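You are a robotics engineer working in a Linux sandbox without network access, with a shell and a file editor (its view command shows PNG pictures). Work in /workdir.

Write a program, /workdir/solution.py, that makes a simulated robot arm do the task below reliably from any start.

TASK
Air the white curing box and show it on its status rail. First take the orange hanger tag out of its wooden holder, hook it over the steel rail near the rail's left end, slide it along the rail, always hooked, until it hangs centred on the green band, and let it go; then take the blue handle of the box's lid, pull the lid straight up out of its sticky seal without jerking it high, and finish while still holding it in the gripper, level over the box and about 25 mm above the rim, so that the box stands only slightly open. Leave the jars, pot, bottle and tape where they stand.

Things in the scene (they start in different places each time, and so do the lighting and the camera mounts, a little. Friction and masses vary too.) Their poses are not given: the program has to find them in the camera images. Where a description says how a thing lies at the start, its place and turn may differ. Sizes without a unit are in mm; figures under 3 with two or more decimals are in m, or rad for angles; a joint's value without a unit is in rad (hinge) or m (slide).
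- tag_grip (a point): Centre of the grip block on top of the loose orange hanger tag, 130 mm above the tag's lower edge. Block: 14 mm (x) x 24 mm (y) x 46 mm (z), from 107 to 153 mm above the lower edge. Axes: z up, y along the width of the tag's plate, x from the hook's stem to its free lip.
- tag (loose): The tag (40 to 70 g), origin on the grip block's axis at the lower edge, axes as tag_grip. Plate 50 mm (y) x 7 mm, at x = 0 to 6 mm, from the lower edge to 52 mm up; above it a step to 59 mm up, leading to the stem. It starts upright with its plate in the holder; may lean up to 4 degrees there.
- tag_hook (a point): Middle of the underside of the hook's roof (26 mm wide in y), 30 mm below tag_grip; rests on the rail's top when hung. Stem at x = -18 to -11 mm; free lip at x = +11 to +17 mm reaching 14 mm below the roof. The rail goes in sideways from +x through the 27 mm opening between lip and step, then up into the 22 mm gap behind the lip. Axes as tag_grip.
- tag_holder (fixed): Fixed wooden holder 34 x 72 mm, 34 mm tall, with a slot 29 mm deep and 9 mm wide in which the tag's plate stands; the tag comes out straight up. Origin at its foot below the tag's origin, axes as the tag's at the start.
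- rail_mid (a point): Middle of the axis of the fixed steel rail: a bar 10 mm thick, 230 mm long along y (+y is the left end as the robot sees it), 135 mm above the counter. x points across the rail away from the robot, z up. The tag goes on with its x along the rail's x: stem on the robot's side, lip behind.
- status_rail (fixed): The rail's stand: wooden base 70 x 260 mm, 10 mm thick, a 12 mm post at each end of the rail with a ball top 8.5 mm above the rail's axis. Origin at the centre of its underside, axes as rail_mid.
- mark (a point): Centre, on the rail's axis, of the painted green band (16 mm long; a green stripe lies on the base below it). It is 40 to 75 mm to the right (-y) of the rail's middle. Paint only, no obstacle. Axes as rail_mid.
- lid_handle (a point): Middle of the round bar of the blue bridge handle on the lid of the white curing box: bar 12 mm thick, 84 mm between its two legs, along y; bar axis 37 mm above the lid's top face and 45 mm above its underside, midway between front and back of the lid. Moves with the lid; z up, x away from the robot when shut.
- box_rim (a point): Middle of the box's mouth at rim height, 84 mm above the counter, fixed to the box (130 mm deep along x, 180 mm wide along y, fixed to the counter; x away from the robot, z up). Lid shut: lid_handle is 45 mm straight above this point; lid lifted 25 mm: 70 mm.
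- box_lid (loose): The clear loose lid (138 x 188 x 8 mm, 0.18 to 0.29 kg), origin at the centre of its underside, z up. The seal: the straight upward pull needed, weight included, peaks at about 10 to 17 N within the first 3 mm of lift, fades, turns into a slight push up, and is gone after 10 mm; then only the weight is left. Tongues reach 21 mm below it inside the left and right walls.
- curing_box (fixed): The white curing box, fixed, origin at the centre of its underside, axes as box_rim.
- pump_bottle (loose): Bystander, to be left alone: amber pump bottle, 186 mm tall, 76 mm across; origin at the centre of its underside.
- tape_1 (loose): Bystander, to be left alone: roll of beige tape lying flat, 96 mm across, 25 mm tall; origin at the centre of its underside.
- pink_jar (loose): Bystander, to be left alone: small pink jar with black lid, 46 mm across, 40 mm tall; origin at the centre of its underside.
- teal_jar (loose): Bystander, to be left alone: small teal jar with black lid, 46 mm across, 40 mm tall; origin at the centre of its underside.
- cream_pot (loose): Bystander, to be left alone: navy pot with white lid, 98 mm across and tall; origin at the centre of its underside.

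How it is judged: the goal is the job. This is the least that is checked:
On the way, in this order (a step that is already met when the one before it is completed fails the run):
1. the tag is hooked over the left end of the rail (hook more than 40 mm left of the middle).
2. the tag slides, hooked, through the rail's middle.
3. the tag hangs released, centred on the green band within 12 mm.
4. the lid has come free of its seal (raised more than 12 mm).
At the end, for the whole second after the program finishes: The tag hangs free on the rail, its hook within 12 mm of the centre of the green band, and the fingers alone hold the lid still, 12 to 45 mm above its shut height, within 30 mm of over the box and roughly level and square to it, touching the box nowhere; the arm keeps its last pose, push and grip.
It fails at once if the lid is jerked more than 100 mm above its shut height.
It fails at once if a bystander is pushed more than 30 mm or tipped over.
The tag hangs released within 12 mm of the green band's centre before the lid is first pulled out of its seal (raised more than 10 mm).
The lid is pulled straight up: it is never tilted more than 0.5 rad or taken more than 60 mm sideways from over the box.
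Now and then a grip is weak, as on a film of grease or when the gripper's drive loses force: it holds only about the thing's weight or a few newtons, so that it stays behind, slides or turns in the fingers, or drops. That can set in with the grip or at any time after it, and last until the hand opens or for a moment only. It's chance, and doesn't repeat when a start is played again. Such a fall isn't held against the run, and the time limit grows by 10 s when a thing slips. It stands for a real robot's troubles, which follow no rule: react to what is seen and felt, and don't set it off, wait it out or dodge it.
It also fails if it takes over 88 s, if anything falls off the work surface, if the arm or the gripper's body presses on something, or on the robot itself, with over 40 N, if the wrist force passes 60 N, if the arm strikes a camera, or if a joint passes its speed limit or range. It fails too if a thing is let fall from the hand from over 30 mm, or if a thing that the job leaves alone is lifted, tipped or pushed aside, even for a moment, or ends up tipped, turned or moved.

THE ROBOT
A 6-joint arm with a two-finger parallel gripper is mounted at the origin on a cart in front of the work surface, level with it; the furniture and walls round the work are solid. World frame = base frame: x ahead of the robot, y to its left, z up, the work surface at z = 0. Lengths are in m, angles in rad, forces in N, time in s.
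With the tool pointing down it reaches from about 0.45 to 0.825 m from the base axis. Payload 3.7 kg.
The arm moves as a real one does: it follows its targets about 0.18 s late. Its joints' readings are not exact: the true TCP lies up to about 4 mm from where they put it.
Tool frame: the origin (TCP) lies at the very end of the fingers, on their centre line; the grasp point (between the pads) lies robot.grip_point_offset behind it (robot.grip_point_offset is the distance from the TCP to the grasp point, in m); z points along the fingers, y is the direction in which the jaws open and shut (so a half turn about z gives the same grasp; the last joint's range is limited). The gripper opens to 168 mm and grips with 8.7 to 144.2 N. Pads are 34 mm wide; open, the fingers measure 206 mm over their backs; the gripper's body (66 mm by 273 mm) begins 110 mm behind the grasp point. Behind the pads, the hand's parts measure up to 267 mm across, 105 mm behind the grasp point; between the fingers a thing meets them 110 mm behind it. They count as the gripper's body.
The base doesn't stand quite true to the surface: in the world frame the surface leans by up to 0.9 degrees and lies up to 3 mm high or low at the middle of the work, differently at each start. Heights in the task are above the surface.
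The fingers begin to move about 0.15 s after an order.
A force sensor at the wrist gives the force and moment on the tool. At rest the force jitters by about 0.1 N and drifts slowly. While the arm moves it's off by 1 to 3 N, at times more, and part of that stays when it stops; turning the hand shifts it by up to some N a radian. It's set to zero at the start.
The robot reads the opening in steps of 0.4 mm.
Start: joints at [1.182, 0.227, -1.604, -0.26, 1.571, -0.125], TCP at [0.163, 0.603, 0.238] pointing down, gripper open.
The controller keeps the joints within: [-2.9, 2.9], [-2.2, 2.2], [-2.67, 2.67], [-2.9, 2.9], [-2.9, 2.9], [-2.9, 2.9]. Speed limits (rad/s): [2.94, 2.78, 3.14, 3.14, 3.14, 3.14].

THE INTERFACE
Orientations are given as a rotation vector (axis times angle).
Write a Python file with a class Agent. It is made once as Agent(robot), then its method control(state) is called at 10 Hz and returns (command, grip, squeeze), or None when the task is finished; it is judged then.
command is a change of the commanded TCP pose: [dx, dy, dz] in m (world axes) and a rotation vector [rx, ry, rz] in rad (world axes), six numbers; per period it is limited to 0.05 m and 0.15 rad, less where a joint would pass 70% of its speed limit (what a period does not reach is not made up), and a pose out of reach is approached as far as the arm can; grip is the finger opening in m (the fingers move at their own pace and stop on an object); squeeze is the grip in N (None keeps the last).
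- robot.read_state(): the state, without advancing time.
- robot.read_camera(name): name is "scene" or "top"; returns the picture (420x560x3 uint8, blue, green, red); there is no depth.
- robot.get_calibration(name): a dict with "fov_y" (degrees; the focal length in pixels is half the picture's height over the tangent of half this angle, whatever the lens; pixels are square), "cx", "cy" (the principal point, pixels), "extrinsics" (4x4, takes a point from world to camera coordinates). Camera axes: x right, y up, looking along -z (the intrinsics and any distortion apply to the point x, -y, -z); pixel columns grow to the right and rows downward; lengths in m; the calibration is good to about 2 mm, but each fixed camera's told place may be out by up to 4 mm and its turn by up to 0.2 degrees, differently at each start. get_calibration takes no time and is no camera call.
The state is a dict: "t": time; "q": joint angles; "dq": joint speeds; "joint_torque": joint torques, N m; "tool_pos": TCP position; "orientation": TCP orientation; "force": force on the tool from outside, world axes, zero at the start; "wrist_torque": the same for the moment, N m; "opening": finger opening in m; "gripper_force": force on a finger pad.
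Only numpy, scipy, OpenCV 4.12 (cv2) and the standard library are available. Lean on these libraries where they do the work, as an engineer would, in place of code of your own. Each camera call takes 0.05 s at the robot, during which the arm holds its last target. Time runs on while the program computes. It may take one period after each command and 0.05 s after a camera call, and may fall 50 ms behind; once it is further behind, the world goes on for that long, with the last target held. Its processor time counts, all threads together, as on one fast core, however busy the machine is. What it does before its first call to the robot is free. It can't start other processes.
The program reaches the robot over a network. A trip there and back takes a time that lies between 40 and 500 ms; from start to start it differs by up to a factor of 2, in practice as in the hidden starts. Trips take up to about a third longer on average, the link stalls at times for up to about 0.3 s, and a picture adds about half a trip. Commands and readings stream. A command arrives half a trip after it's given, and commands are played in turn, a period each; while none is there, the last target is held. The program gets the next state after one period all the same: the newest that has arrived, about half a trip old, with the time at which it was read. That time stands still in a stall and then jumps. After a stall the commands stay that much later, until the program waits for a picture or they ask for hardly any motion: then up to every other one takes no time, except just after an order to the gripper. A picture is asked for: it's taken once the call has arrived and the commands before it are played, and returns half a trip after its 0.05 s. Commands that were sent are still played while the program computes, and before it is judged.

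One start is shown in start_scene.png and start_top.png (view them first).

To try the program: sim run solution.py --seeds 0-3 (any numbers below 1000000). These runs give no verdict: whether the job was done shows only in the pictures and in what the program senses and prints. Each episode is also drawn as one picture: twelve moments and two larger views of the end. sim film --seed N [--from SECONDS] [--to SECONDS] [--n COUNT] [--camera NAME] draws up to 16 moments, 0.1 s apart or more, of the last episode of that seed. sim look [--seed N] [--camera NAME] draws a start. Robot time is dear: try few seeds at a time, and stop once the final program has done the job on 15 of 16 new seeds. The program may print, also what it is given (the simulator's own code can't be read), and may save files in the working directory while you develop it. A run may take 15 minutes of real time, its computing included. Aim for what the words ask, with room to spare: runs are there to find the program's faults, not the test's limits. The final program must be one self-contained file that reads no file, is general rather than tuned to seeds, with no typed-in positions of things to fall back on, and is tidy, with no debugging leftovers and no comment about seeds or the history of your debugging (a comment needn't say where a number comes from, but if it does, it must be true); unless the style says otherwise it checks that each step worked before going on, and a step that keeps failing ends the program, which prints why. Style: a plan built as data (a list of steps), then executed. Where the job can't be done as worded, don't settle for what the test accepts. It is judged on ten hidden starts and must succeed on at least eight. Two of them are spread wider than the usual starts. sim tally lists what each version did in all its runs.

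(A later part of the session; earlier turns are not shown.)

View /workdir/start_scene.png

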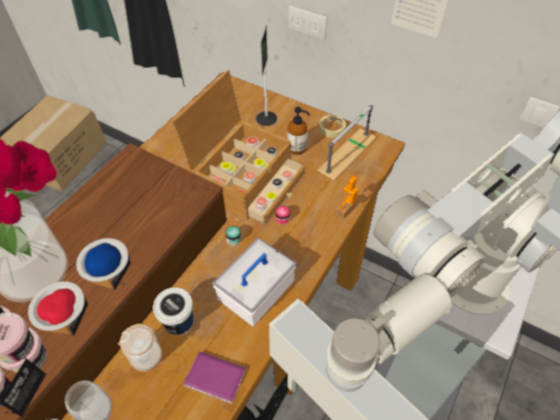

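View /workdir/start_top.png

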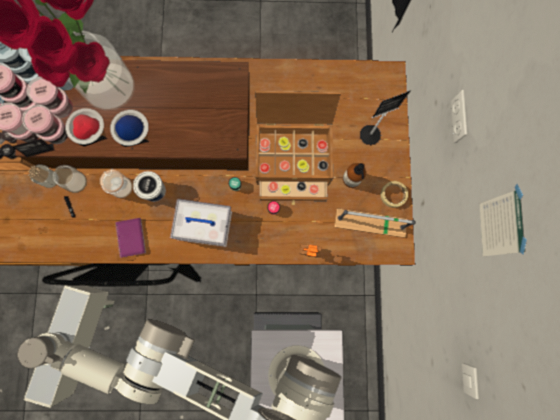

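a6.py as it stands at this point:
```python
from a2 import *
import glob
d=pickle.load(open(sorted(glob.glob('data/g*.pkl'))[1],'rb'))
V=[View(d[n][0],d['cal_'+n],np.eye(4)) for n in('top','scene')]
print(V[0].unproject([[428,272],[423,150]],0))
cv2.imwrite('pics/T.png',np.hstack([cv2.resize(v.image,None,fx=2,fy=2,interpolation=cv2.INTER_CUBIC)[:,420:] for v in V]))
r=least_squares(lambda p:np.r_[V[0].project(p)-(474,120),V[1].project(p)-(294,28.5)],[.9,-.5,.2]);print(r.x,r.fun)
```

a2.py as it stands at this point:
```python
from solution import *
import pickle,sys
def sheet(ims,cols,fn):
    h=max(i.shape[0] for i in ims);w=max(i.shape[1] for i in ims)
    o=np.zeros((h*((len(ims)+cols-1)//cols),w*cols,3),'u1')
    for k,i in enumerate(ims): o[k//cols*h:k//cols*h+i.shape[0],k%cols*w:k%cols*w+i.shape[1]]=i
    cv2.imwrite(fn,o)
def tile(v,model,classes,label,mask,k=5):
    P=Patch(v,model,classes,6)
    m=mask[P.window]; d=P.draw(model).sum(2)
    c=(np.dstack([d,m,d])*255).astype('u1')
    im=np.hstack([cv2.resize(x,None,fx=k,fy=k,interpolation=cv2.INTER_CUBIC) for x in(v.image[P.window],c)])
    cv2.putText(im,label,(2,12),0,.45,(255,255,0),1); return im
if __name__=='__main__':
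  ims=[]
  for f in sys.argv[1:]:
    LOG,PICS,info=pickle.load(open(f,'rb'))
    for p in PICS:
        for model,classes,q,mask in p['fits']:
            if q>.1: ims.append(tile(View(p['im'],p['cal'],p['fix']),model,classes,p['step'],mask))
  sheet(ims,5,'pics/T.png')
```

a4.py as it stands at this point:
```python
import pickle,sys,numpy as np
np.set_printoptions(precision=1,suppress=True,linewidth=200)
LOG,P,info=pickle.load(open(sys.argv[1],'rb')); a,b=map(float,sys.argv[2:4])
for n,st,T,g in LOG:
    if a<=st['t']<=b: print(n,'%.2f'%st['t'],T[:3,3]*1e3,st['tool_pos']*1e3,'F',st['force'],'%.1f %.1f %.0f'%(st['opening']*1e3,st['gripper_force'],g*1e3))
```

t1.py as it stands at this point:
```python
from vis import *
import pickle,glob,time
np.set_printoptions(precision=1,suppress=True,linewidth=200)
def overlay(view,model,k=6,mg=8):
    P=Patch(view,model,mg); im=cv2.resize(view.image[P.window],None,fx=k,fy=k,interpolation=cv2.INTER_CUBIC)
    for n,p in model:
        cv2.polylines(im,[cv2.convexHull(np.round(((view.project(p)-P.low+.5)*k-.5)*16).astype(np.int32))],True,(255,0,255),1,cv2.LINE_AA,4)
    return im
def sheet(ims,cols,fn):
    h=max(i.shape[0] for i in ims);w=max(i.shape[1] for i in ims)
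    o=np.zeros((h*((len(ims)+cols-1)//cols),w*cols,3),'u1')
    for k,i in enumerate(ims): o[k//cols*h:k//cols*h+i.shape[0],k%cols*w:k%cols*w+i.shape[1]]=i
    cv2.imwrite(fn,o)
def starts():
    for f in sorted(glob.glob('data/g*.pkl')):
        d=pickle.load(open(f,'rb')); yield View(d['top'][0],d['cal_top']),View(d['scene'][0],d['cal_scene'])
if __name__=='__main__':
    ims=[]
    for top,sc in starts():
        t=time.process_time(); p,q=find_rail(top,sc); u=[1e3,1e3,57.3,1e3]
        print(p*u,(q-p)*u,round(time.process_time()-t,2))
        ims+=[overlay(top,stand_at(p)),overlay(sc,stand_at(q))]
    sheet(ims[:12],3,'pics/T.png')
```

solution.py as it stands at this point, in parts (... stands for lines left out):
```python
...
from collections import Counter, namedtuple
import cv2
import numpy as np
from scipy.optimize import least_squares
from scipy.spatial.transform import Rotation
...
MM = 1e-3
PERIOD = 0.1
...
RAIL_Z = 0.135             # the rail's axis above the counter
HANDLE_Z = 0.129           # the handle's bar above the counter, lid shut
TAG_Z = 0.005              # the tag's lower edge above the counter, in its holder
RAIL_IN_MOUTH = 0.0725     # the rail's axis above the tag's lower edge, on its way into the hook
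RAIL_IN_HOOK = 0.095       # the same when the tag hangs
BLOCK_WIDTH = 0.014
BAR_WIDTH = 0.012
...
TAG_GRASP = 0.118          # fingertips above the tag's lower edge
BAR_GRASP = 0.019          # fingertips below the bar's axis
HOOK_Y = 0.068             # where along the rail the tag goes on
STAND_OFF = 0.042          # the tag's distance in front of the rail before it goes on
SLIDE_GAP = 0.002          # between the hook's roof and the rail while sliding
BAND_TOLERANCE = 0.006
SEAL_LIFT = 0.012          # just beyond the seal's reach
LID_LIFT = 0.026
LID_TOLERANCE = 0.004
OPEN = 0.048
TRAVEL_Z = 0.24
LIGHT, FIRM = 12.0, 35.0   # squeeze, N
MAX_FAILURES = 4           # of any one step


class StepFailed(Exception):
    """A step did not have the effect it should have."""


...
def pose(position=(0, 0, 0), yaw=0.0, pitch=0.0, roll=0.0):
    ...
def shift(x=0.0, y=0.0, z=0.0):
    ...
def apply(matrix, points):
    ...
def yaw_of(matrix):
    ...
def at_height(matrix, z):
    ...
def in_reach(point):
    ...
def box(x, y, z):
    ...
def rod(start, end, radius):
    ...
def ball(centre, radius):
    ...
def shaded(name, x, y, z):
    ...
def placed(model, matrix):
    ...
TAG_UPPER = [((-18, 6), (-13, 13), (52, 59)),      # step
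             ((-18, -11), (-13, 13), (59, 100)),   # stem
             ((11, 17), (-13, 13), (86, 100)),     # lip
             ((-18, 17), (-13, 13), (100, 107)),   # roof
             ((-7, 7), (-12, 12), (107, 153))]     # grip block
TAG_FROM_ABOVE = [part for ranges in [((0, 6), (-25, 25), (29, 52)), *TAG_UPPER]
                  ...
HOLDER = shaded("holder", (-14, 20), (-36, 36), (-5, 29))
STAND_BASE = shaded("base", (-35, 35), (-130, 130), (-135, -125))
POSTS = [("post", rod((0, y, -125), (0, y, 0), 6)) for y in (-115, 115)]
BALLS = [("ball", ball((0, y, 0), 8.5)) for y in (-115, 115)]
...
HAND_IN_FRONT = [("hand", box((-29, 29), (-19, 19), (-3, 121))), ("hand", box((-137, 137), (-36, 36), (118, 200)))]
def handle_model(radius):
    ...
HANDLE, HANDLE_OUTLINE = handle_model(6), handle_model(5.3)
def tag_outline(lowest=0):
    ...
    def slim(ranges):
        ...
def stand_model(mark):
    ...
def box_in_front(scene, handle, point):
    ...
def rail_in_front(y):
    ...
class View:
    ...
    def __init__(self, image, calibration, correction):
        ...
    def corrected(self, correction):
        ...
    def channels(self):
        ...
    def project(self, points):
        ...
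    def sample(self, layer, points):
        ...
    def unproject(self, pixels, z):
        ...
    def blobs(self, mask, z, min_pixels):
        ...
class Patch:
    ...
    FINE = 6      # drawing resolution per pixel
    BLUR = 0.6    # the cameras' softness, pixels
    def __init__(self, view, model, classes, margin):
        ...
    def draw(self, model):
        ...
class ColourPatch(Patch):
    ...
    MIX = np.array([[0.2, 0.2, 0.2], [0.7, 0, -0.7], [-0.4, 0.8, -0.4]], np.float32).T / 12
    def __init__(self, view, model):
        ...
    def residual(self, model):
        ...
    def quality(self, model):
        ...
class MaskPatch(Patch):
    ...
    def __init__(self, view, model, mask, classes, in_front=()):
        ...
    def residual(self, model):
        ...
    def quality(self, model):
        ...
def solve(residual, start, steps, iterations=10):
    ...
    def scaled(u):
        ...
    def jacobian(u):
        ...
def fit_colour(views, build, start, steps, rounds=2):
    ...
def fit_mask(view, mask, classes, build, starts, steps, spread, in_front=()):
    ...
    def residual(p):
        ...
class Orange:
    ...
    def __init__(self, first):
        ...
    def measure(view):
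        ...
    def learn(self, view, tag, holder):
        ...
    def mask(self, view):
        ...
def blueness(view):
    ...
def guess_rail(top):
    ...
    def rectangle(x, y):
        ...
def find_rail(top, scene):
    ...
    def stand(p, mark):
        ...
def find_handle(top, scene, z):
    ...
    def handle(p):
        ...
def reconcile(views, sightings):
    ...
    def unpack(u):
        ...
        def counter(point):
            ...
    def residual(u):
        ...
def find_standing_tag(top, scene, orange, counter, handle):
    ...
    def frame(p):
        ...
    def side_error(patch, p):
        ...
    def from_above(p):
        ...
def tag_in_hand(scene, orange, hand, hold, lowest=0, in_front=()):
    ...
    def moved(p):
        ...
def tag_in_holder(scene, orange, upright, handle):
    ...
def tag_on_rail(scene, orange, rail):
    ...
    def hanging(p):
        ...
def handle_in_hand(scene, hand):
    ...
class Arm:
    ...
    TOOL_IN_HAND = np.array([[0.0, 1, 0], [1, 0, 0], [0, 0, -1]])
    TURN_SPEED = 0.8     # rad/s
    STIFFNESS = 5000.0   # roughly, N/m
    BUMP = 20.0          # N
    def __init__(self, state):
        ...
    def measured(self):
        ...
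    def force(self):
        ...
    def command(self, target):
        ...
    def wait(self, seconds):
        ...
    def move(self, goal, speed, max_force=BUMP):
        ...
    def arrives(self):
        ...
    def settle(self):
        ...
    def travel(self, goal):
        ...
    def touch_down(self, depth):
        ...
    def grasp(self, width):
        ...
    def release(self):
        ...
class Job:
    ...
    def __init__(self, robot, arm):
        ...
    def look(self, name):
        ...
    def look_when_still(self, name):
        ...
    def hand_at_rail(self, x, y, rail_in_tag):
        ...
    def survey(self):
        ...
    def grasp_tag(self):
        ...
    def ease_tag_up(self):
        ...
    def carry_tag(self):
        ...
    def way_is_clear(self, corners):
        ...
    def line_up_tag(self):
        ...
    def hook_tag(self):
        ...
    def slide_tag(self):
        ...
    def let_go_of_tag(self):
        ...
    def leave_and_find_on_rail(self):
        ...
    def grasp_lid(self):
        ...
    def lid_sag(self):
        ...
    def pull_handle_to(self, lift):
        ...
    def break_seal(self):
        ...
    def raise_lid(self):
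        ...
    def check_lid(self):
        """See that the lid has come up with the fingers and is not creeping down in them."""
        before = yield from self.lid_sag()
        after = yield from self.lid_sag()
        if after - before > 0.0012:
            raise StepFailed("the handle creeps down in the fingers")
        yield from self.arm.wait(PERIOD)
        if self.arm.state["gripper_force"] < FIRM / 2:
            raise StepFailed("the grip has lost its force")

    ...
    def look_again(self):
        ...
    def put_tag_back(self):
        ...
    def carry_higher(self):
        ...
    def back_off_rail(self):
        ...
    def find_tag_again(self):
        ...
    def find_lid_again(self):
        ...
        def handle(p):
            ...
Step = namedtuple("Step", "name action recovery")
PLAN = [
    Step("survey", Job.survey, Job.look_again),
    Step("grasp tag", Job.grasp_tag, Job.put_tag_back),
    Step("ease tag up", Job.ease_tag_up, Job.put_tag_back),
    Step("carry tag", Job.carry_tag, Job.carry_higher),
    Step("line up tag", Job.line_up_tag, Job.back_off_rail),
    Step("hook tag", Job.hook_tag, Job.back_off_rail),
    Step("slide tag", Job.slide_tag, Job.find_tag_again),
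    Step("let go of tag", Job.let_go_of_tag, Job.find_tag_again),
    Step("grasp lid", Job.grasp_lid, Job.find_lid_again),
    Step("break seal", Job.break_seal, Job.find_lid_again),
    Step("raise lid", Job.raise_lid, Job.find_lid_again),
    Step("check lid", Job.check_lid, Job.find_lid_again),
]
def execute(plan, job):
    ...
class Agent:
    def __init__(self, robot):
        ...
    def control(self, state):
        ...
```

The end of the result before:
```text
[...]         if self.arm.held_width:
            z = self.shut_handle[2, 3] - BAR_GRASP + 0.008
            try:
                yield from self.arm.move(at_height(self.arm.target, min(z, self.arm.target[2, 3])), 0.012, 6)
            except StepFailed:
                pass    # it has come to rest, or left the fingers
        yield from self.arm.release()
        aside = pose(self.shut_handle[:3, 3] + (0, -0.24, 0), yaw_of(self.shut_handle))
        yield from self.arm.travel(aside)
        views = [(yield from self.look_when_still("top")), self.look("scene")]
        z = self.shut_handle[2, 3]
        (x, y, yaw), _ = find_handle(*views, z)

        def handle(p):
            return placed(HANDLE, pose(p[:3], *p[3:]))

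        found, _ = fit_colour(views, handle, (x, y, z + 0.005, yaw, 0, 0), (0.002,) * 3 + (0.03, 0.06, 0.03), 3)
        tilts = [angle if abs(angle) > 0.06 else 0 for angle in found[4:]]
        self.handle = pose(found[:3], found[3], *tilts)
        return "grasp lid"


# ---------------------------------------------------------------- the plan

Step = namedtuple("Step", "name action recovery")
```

```bash
cd /workdir; cat >> a6.py <<'E'
r=least_squares(lambda p:np.r_[V[0].project(p)-(256.8,163.6),V[1].project(p)-(214,195.6)],[.7,.1,.2]);print('shelf corner',r.x,r.fun)
E
python3 a6.py | tail -1; sed -i 's/after - before > 0.0012/after - before > 0.0015/' solution.py; mv data/r*.pkl old; time sim run solution.py --seeds 100-107
```

```text
shelf corner [0.72970451 0.17280663 0.15305003] [ 0.41841064  1.05105209 -0.94208131 -0.23869991]
seed 100: ran (38.48 s, 3.03 s of it while the program computed)
  peaks (forces smoothed over 0.04 s; joint_speed as a share of its limit): {'wrist_N': 12.58, 'joint_speed': 0.41}
  printed:
    Done: the tag hangs on the green band and the lid is held ajar.
seed 101: ran (47.3 s, 4.0 s of it while the program computed)
  peaks (forces smoothed over 0.04 s; joint_speed as a share of its limit): {'wrist_N': 12.94, 'joint_speed': 0.32}
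  printed:
    7.9 s, grasp tag: the fingers shut to 14 mm with 5 N
    Done: the tag hangs on the green band and the lid is held ajar.
seed 102: ran (38.44 s, 2.9 s of it while the program computed)
  peaks (forces smoothed over 0.04 s; joint_speed as a share of its limit): {'wrist_N': 12.68, 'joint_speed': 0.54}
  printed:
    Done: the tag hangs on the green band and the lid is held ajar.
seed 103: ran (40.24 s, 2.81 s of it while the program computed)
  peaks (forces smoothed over 0.04 s; joint_speed as a share of its limit): {'wrist_N': 12.8, 'joint_speed': 0.31}
  printed:
    Done: the tag hangs on the green band and the lid is held ajar.
seed 104: ran (43.43 s, 3.34 s of it while the program computed)
  peaks (forces smoothed over 0.04 s; joint_speed as a share of its limit): {'wrist_N': 14.26, 'joint_speed': 0.4}
  printed:
    7.3 s, grasp tag: the fingers shut to 14 mm with 5 N
    Done: the tag hangs on the green band and the lid is held ajar.
seed 105: ran (37.88 s, 2.78 s of it while the program computed)
  peaks (forces smoothed over 0.04 s; joint_speed as a share of its limit): {'wrist_N': 13.64, 'joint_speed': 0.33}
  printed:
    Done: the tag hangs on the green band and the lid is held ajar.
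seed 106: ran (38.87 s, 3.08 s of it while the program computed)
  peaks (forces smoothed over 0.04 s; joint_speed as a share of its limit): {'wrist_N': 13.7, 'joint_speed': 0.35}
  printed:
    Done: the tag hangs on the green band and the lid is held ajar.
seed 107: ran (37.36 s, 2.71 s of it while the program computed)
  peaks (forces smoothed over 0.04 s; joint_speed as a share of its limit): {'wrist_N': 12.59, 'joint_speed': 0.44}
  printed:
    Done: the tag hangs on the green band and the lid is held ajar.
seed 100 drawn, picture: /workdir/pics/film_44_100.png
seed 101 drawn, picture: /workdir/pics/film_44_101.png
seed 102 drawn, picture: /workdir/pics/film_44_102.png
seed 103 drawn, picture: /workdir/pics/film_44_103.png
seed 104 drawn, picture: /workdir/pics/film_44_104.png
seed 105 drawn, picture: /workdir/pics/film_44_105.png
seed 106 drawn, picture: /workdir/pics/film_44_106.png
seed 107 drawn, picture: /workdir/pics/film_44_107.png
8 run

real	3m10.382s
user	0m0.052s
sys	0m0.001s
```

```bash
cd /workdir; time sim run solution.py --seeds 108-115 | grep -v drawn; ls pics | grep _11
```

View /workdir/pics/film_44_101.png

```text
seed 108: ran (38.2 s, 3.02 s of it while the program computed)
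  peaks (forces smoothed over 0.04 s; joint_speed as a share of its limit): {'wrist_N': 12.46, 'joint_speed': 0.35}
  printed:
    Done: the tag hangs on the green band and the lid is held ajar.
seed 109: ran (36.12 s, 2.79 s of it while the program computed)
  peaks (forces smoothed over 0.04 s; joint_speed as a share of its limit): {'wrist_N': 6.06, 'joint_speed': 0.36}
  printed:
    8.3 s, ease tag up: the tag stays behind in its holder
    17.0 s, ease tag up: the tag stays behind in its holder
    25.6 s, ease tag up: the tag stays behind in its holder
    34.3 s, ease tag up: the tag stays behind in its holder
    Giving up: 'ease tag up' keeps failing.
seed 110: ran (38.92 s, 2.46 s of it while the program computed)
  peaks (forces smoothed over 0.04 s; joint_speed as a share of its limit): {'wrist_N': 12.13, 'joint_speed': 0.37}
  printed:
    Done: the tag hangs on the green band and the lid is held ajar.
seed 111: ran (39.34 s, 3.04 s of it while the program computed)
  peaks (forces smoothed over 0.04 s; joint_speed as a share of its limit): {'wrist_N': 13.3, 'joint_speed': 0.3}
  printed:
    Done: the tag hangs on the green band and the lid is held ajar.
seed 112: ran (37.89 s, 3.01 s of it while the program computed)
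  peaks (forces smoothed over 0.04 s; joint_speed as a share of its limit): {'wrist_N': 12.5, 'joint_speed': 0.35}
  printed:
    Done: the tag hangs on the green band and the lid is held ajar.
seed 113: ran (38.83 s, 2.23 s of it while the program computed)
  peaks (forces smoothed over 0.04 s; joint_speed as a share of its limit): {'wrist_N': 13.38, 'joint_speed': 0.34}
  printed:
    Done: the tag hangs on the green band and the lid is held ajar.
seed 114: ran (37.18 s, 2.67 s of it while the program computed)
  peaks (forces smoothed over 0.04 s; joint_speed as a share of its limit): {'wrist_N': 13.0, 'joint_speed': 0.33}
  printed:
    Done: the tag hangs on the green band and the lid is held ajar.
seed 115: ran (37.31 s, 2.42 s of it while the program computed)
  peaks (forces smoothed over 0.04 s; joint_speed as a share of its limit): {'wrist_N': 13.49, 'joint_speed': 0.41}
  printed:
    Done: the tag hangs on the green band and the lid is held ajar.
8 run
film_31_11.png
film_52_110.png
film_52_111.png
film_52_112.png
film_52_113.png
film_52_114.png
film_52_115.png

real	2m31.398s
user	0m0.071s
sys	0m0.019s
```

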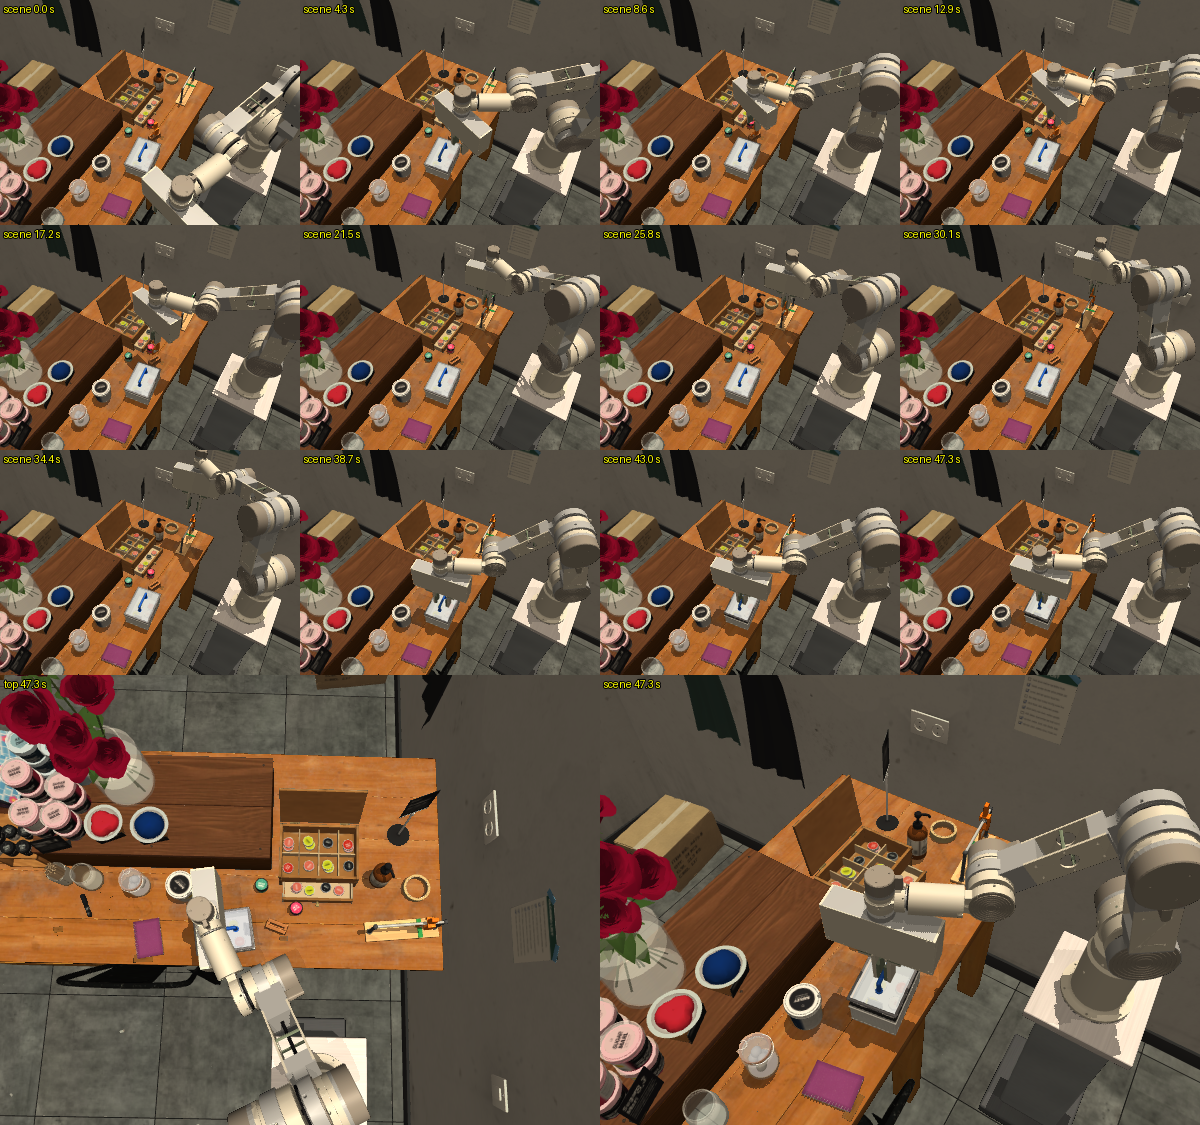

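```bash
cd /workdir; sed 's/MAX_FAILURES = 4/MAX_FAILURES = 2/' solution.py | cat - devtail.py > dev.py; sim run dev.py --seeds 109; python3 a2.py data/r*.pkl
```

View /workdir/pics/T.png

View /workdir/pics/film_52_109.png

```text
seed 109: ran (26.2 s, 2.57 s of it while the program computed)
  peaks (forces smoothed over 0.04 s; joint_speed as a share of its limit): {'wrist_N': 7.67, 'joint_speed': 0.36}
  printed:
      [0.0] survey Fmax 0.0
      [0.0] grasp tag Fmax 8.4
    8.9 s, grasp tag: the fingers shut to 15 mm with 3 N
      [8.9] RECOVER grasp tag Fmax 1.6 fit[  1.9  90.7 269.7 -72.4] q0.00 fit[ -1.7   5.2 -47.8] q0.98
      [11.3] grasp tag Fmax 4.8
      [15.6] ease tag up Fmax 7.8 fit[  5.8 -10.4 -30.9] q0.97
    16.4 s, ease tag up: the tag stays behind in its holder
      [16.4] RECOVER ease tag up Fmax 4.6 fit[  1.9  90.7 269.7 -72.4] q0.01 fit[ -1.8   5.5 -35.1] q0.98
      [20.0] grasp tag Fmax 3.8
    24.2 s, grasp tag: the fingers shut to 15 mm with 1 N
    Giving up: 'grasp tag' keeps failing.
    data/r218619_2386.pkl mark -64.1 rail [ 562.3 -289.9  132. ] tag [430.6  -6.    4.6] -21 q3 -2.43 Fz 0.5
seed 109 drawn, picture: /workdir/pics/film_53_109.png
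1 run
```

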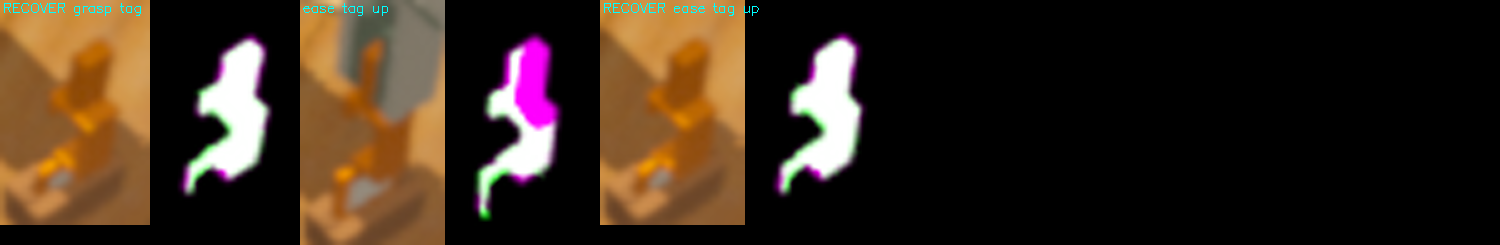

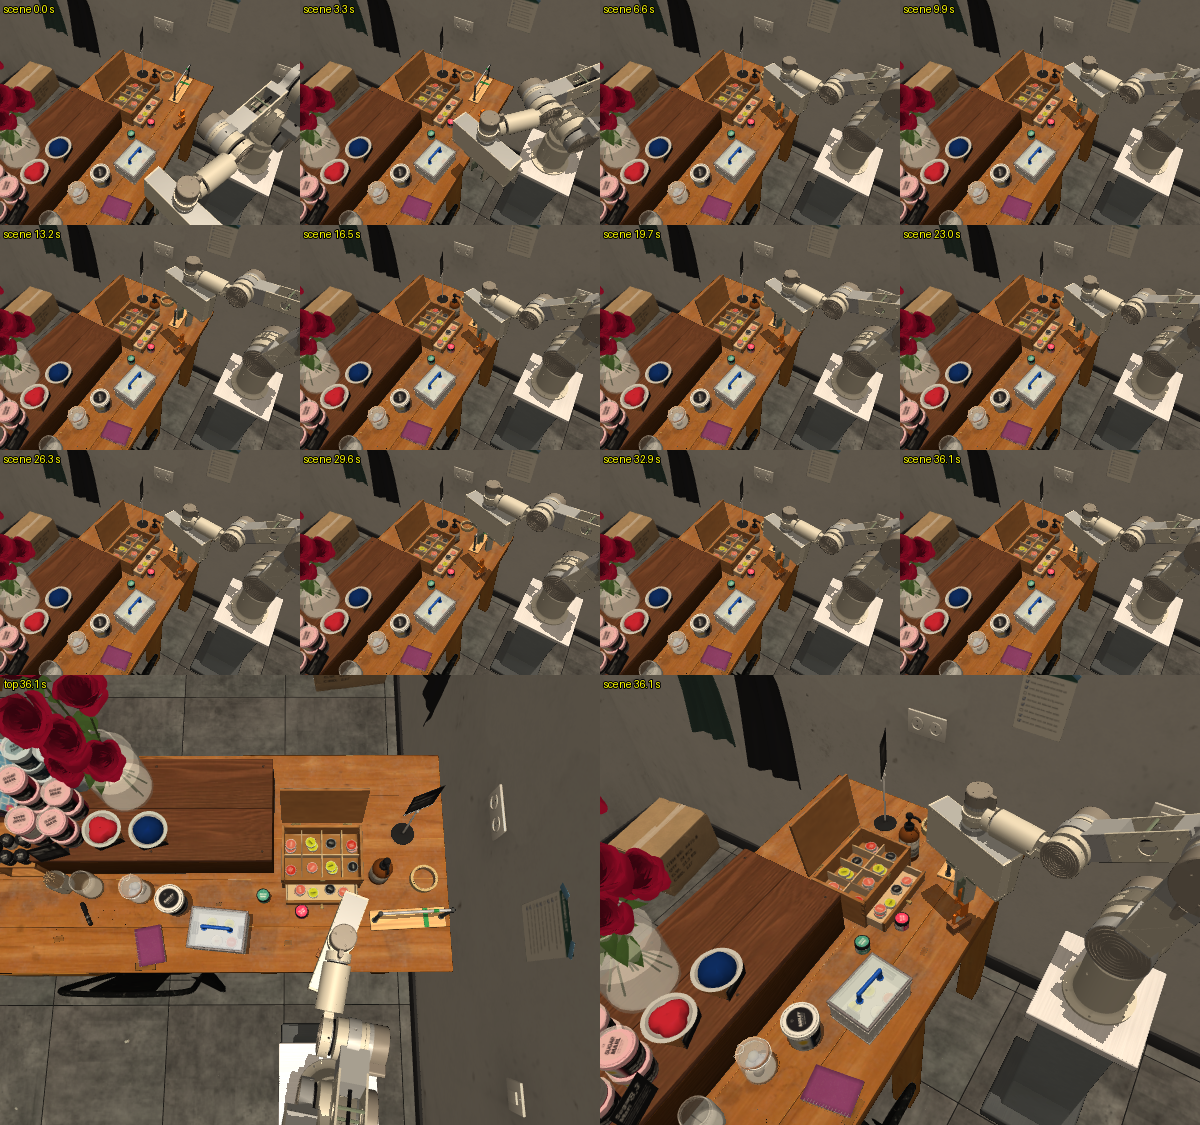

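```bash
cd /workdir; f=data/r218619_2386.pkl; python3 a4.py $f 6.8 9.2 | cut -c1-130; echo; python3 a4.py $f 14.6 16.4;echo; python3 a4.py $f 23.2 24.4
cat > a7.py <<'E'
from a2 import *
import solution as S
np.set_printoptions(precision=1,suppress=True,linewidth=200)
LOG,PICS,info=pickle.load(open(sys.argv[1],'rb'))
top,sc=[View(p['im'],p['cal'],PICS[-2 if p['n']=='scene' else -1]['fix']) for p in PICS[:2]]
O=Orange(sc); T=find_standing_tag(top,sc,O,lambda p:info['tag'][2,3]-TAG_Z,info['handle'])
_fm=S.fit_mask
def fm(*a):
    p,q=_fm(*a); print(p*1e3,q); return p,q
S.fit_mask=fm
tag_in_holder(sc,O,T,info['handle'])
from t1 import overlay
ims=[overlay(top,placed(HOLDER,T),9,6)]+[overlay(View(p['im'],p['cal'],PICS[-2]['fix']),placed(HOLDER[:1]+tag_outline(29)[-1:],T),9,6) for p in PICS[1:] if p['n']=='scene']
sheet(ims,7,'pics/T.png')
E
python3 a7.py $f
```

View /workdir/pics/T.png

```text
grasp tag 6.83 [430.6  -6.  122.6] [431.1  -5.6 123.8] F [-0.4 -0.3  0.4] 47.9 0.0 48
grasp tag 6.94 [430.6  -6.  122.6] [431.1  -5.6 123.7] F [-0.3 -0.2  0.5] 47.9 0.0 48
grasp tag 7.04 [430.6  -6.  122.6] [431.   -5.6 123.5] F [-0.2  0.   0.2] 47.9 0.0 0
grasp tag 7.13 [430.6  -6.  122.6] [430.9  -5.5 123.3] F [-0.3 -0.2  0.6] 47.9 0.0 0
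grasp tag 7.23 [430.6  -6.  122.6] [430.9  -5.5 123.2] F [-0.2 -0.3  0.3] 47.9 0.0 0
grasp tag 7.34 [430.6  -6.  122.6] [430.8  -5.5 123.2] F [-0.3 -0.3  0.6] 47.9 0.0 0
grasp tag 7.43 [430.6  -6.  122.6] [430.8  -5.5 123.1] F [-0.1 -0.3  0.7] 41.5 0.0 0
grasp tag 7.53 [430.6  -6.  122.6] [430.8  -5.5 123.1] F [-0.2 -0.   0.5] 27.3 0.0 0
grasp tag 7.63 [430.6  -6.  122.6] [430.8  -5.5 123.1] F [-3.2  1.2  2.6] 14.6 12.0 0
grasp tag 7.74 [430.6  -6.  122.6] [430.8  -5.5 123.1] F [-2.9  0.7  4.2] 14.6 12.0 0
grasp tag 7.81 [430.6  -6.  122.6] [430.8  -5.5 123.1] F [-3.1  0.7  4. ] 14.6 12.0 0
grasp tag 7.93 [430.   -5.7 122.6] [430.8  -5.5 123.1] F [-3.2  0.9  4. ] 14.6 12.0 0
grasp tag 8.04 [430.   -5.7 122.6] [430.8  -5.5 123.1] F [-3.   0.8  4. ] 14.6 12.0 0
grasp tag 8.13 [430.   -5.7 122.6] [430.8  -5.5 123.1] F [-2.9  0.8  4. ] 14.6 12.0 0
grasp tag 8.23 [430.   -5.7 122.6] [430.7  -5.5 123.1] F [-2.8  0.8  5.5] 14.6 12.0 0
grasp tag 8.34 [430.   -5.7 122.6] [430.7  -5.5 123. ] F [-2.6  0.8  8. ] 14.6 12.0 0
grasp tag 8.43 [430.   -5.7 122.6] [430.6  -5.5 123. ] F [-2.2  1.   7.4] 14.6 12.0 0
grasp tag 8.53 [430.   -5.7 122.6] [430.5  -5.5 123.1] F [-2.2  0.8  7.2] 14.2 11.9 0
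grasp tag 8.63 [430.   -5.7 122.6] [430.5  -5.5 123.1] F [-2.2  0.7  7.2] 14.2 11.9 0
grasp tag 8.73 [430.   -5.7 122.6] [430.5  -5.5 123. ] F [-2.   0.4  2.8] 14.2 12.0 0
grasp tag 8.84 [430.   -5.7 122.6] [430.1  -5.4 122.6] F [-0.8  0.2  0.5] 14.6 3.5 0
RECOVER grasp tag 8.93 [430.   -5.7 122.6] [430.1  -5.4 122.7] F [-0.4 -0.1  0.2] 14.6 3.4 48
RECOVER grasp tag 9.03 [430.   -5.7 122.6] [430.1  -5.4 122.8] F [-0.6  0.1 -0. ] 14.6 3.4 48
RECOVER grasp tag 9.13 [430.   -5.7 122.6] [430.2  -5.4 122.9] F [-0.7 -0.1  0. ] 14.6 3.4 48

grasp tag 14.60 [430.6  -6.  122.6] [431.1  -5.5 123.7] F [-0.4 -0.8  0.6] 47.9 0.0 48
grasp tag 14.70 [430.6  -6.  122.6] [431.   -5.5 123.5] F [-0.3 -0.6  0.5] 47.9 0.0 0
grasp tag 14.80 [430.6  -6.  122.6] [430.9  -5.5 123.3] F [-0.3 -0.8  0.3] 47.9 0.0 0
grasp tag 14.89 [430.6  -6.  122.6] [430.9  -5.5 123.2] F [-0.4 -0.8  0.3] 47.9 0.0 0
grasp tag 15.00 [430.6  -6.  122.6] [430.8  -5.5 123.2] F [-0.2 -0.8  0.6] 47.9 0.0 0
grasp tag 15.10 [430.6  -6.  122.6] [430.8  -5.5 123.1] F [-0.2 -0.8  0.5] 41.5 0.0 0
grasp tag 15.20 [430.6  -6.  122.6] [430.8  -5.5 123.1] F [-0.3 -0.9  0.3] 27.3 0.0 0
grasp tag 15.30 [430.6  -6.  122.6] [430.8  -5.5 123.1] F [-3.2  0.3  2.8] 14.6 12.0 0
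grasp tag 15.41 [430.6  -6.  122.6] [430.8  -5.5 123.1] F [-2.7  0.   4. ] 14.6 12.0 0
grasp tag 15.51 [430.6  -6.  122.6] [430.8  -5.5 123.1] F [-2.8 -0.   3.9] 14.6 12.0 0
ease tag up 15.60 [430.6  -6.  125.1] [430.8  -5.5 123.1] F [-2.8 -0.   3.9] 14.6 12.0 0
ease tag up 15.70 [430.6  -6.  130.6] [430.8  -5.5 123.1] F [-2.8 -0.   3.9] 14.6 12.0 0
ease tag up 15.81 [430.6  -6.  136.1] [430.8  -5.5 123.1] F [-2.8 -0.1  3.9] 14.6 12.0 0
ease tag up 15.90 [430.6  -6.  138.6] [430.7  -5.5 123.1] F [-2.   0.2  7.5] 14.6 12.0 0
ease tag up 16.00 [430.6  -6.  138.6] [429.4  -5.3 123.5] F [-1.  -0.  -1.5] 14.2 11.8 0
ease tag up 16.10 [430.6  -6.  138.6] [429.5  -5.3 127.7] F [-1.3 -0.  -1.4] 14.2 11.9 0
ease tag up 16.21 [430.6  -6.  138.6] [430.5  -5.5 134.2] F [-2.7  0.9 -1.1] 14.2 12.1 0
ease tag up 16.31 [430.6  -6.  138.6] [431.   -5.6 138. ] F [-2.8  1.2 -0.9] 14.6 12.2 0

grasp tag 23.21 [430.6  -6.  122.6] [431.1  -5.6 123.7] F [-0.1 -0.2  0.1] 47.9 0.0 48
grasp tag 23.30 [430.6  -6.  122.6] [431.   -5.6 123.5] F [-0.1 -0.6 -0. ] 47.9 0.0 0
grasp tag 23.39 [430.6  -6.  122.6] [430.9  -5.6 123.3] F [-0.2 -0.2  0.2] 47.9 0.0 0
grasp tag 23.50 [430.6  -6.  122.6] [430.8  -5.6 123.2] F [-0.3 -0.2  0.2] 47.9 0.0 0
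grasp tag 23.60 [430.6  -6.  122.6] [430.8  -5.6 123.2] F [-0.3 -0.5  0.1] 47.9 0.0 0
grasp tag 23.70 [430.6  -6.  122.6] [430.8  -5.6 123.1] F [-0.4 -0.3  0.3] 41.5 0.0 0
grasp tag 23.80 [430.6  -6.  122.6] [430.8  -5.6 123.1] F [-0.4 -0.4  0. ] 27.3 0.0 0
grasp tag 23.90 [430.6  -6.  122.6] [430.8  -5.5 123.1] F [-3.1  0.7  1.7] 14.6 12.0 0
grasp tag 24.01 [430.6  -6.  122.6] [430.8  -5.5 123.1] F [-2.4  0.4  2.9] 14.6 11.9 0
grasp tag 24.11 [430.6  -6.  122.6] [430.7  -5.5 123. ] F [-1.4  0.3  1. ] 14.6 4.8 0
grasp tag 24.21 [430.6  -6.  122.6] [430.7  -5.4 123. ] F [-0.4  0.   0.5] 14.6 1.4 0
[ -1.7   4.3 -54.5] 0.9849423
```

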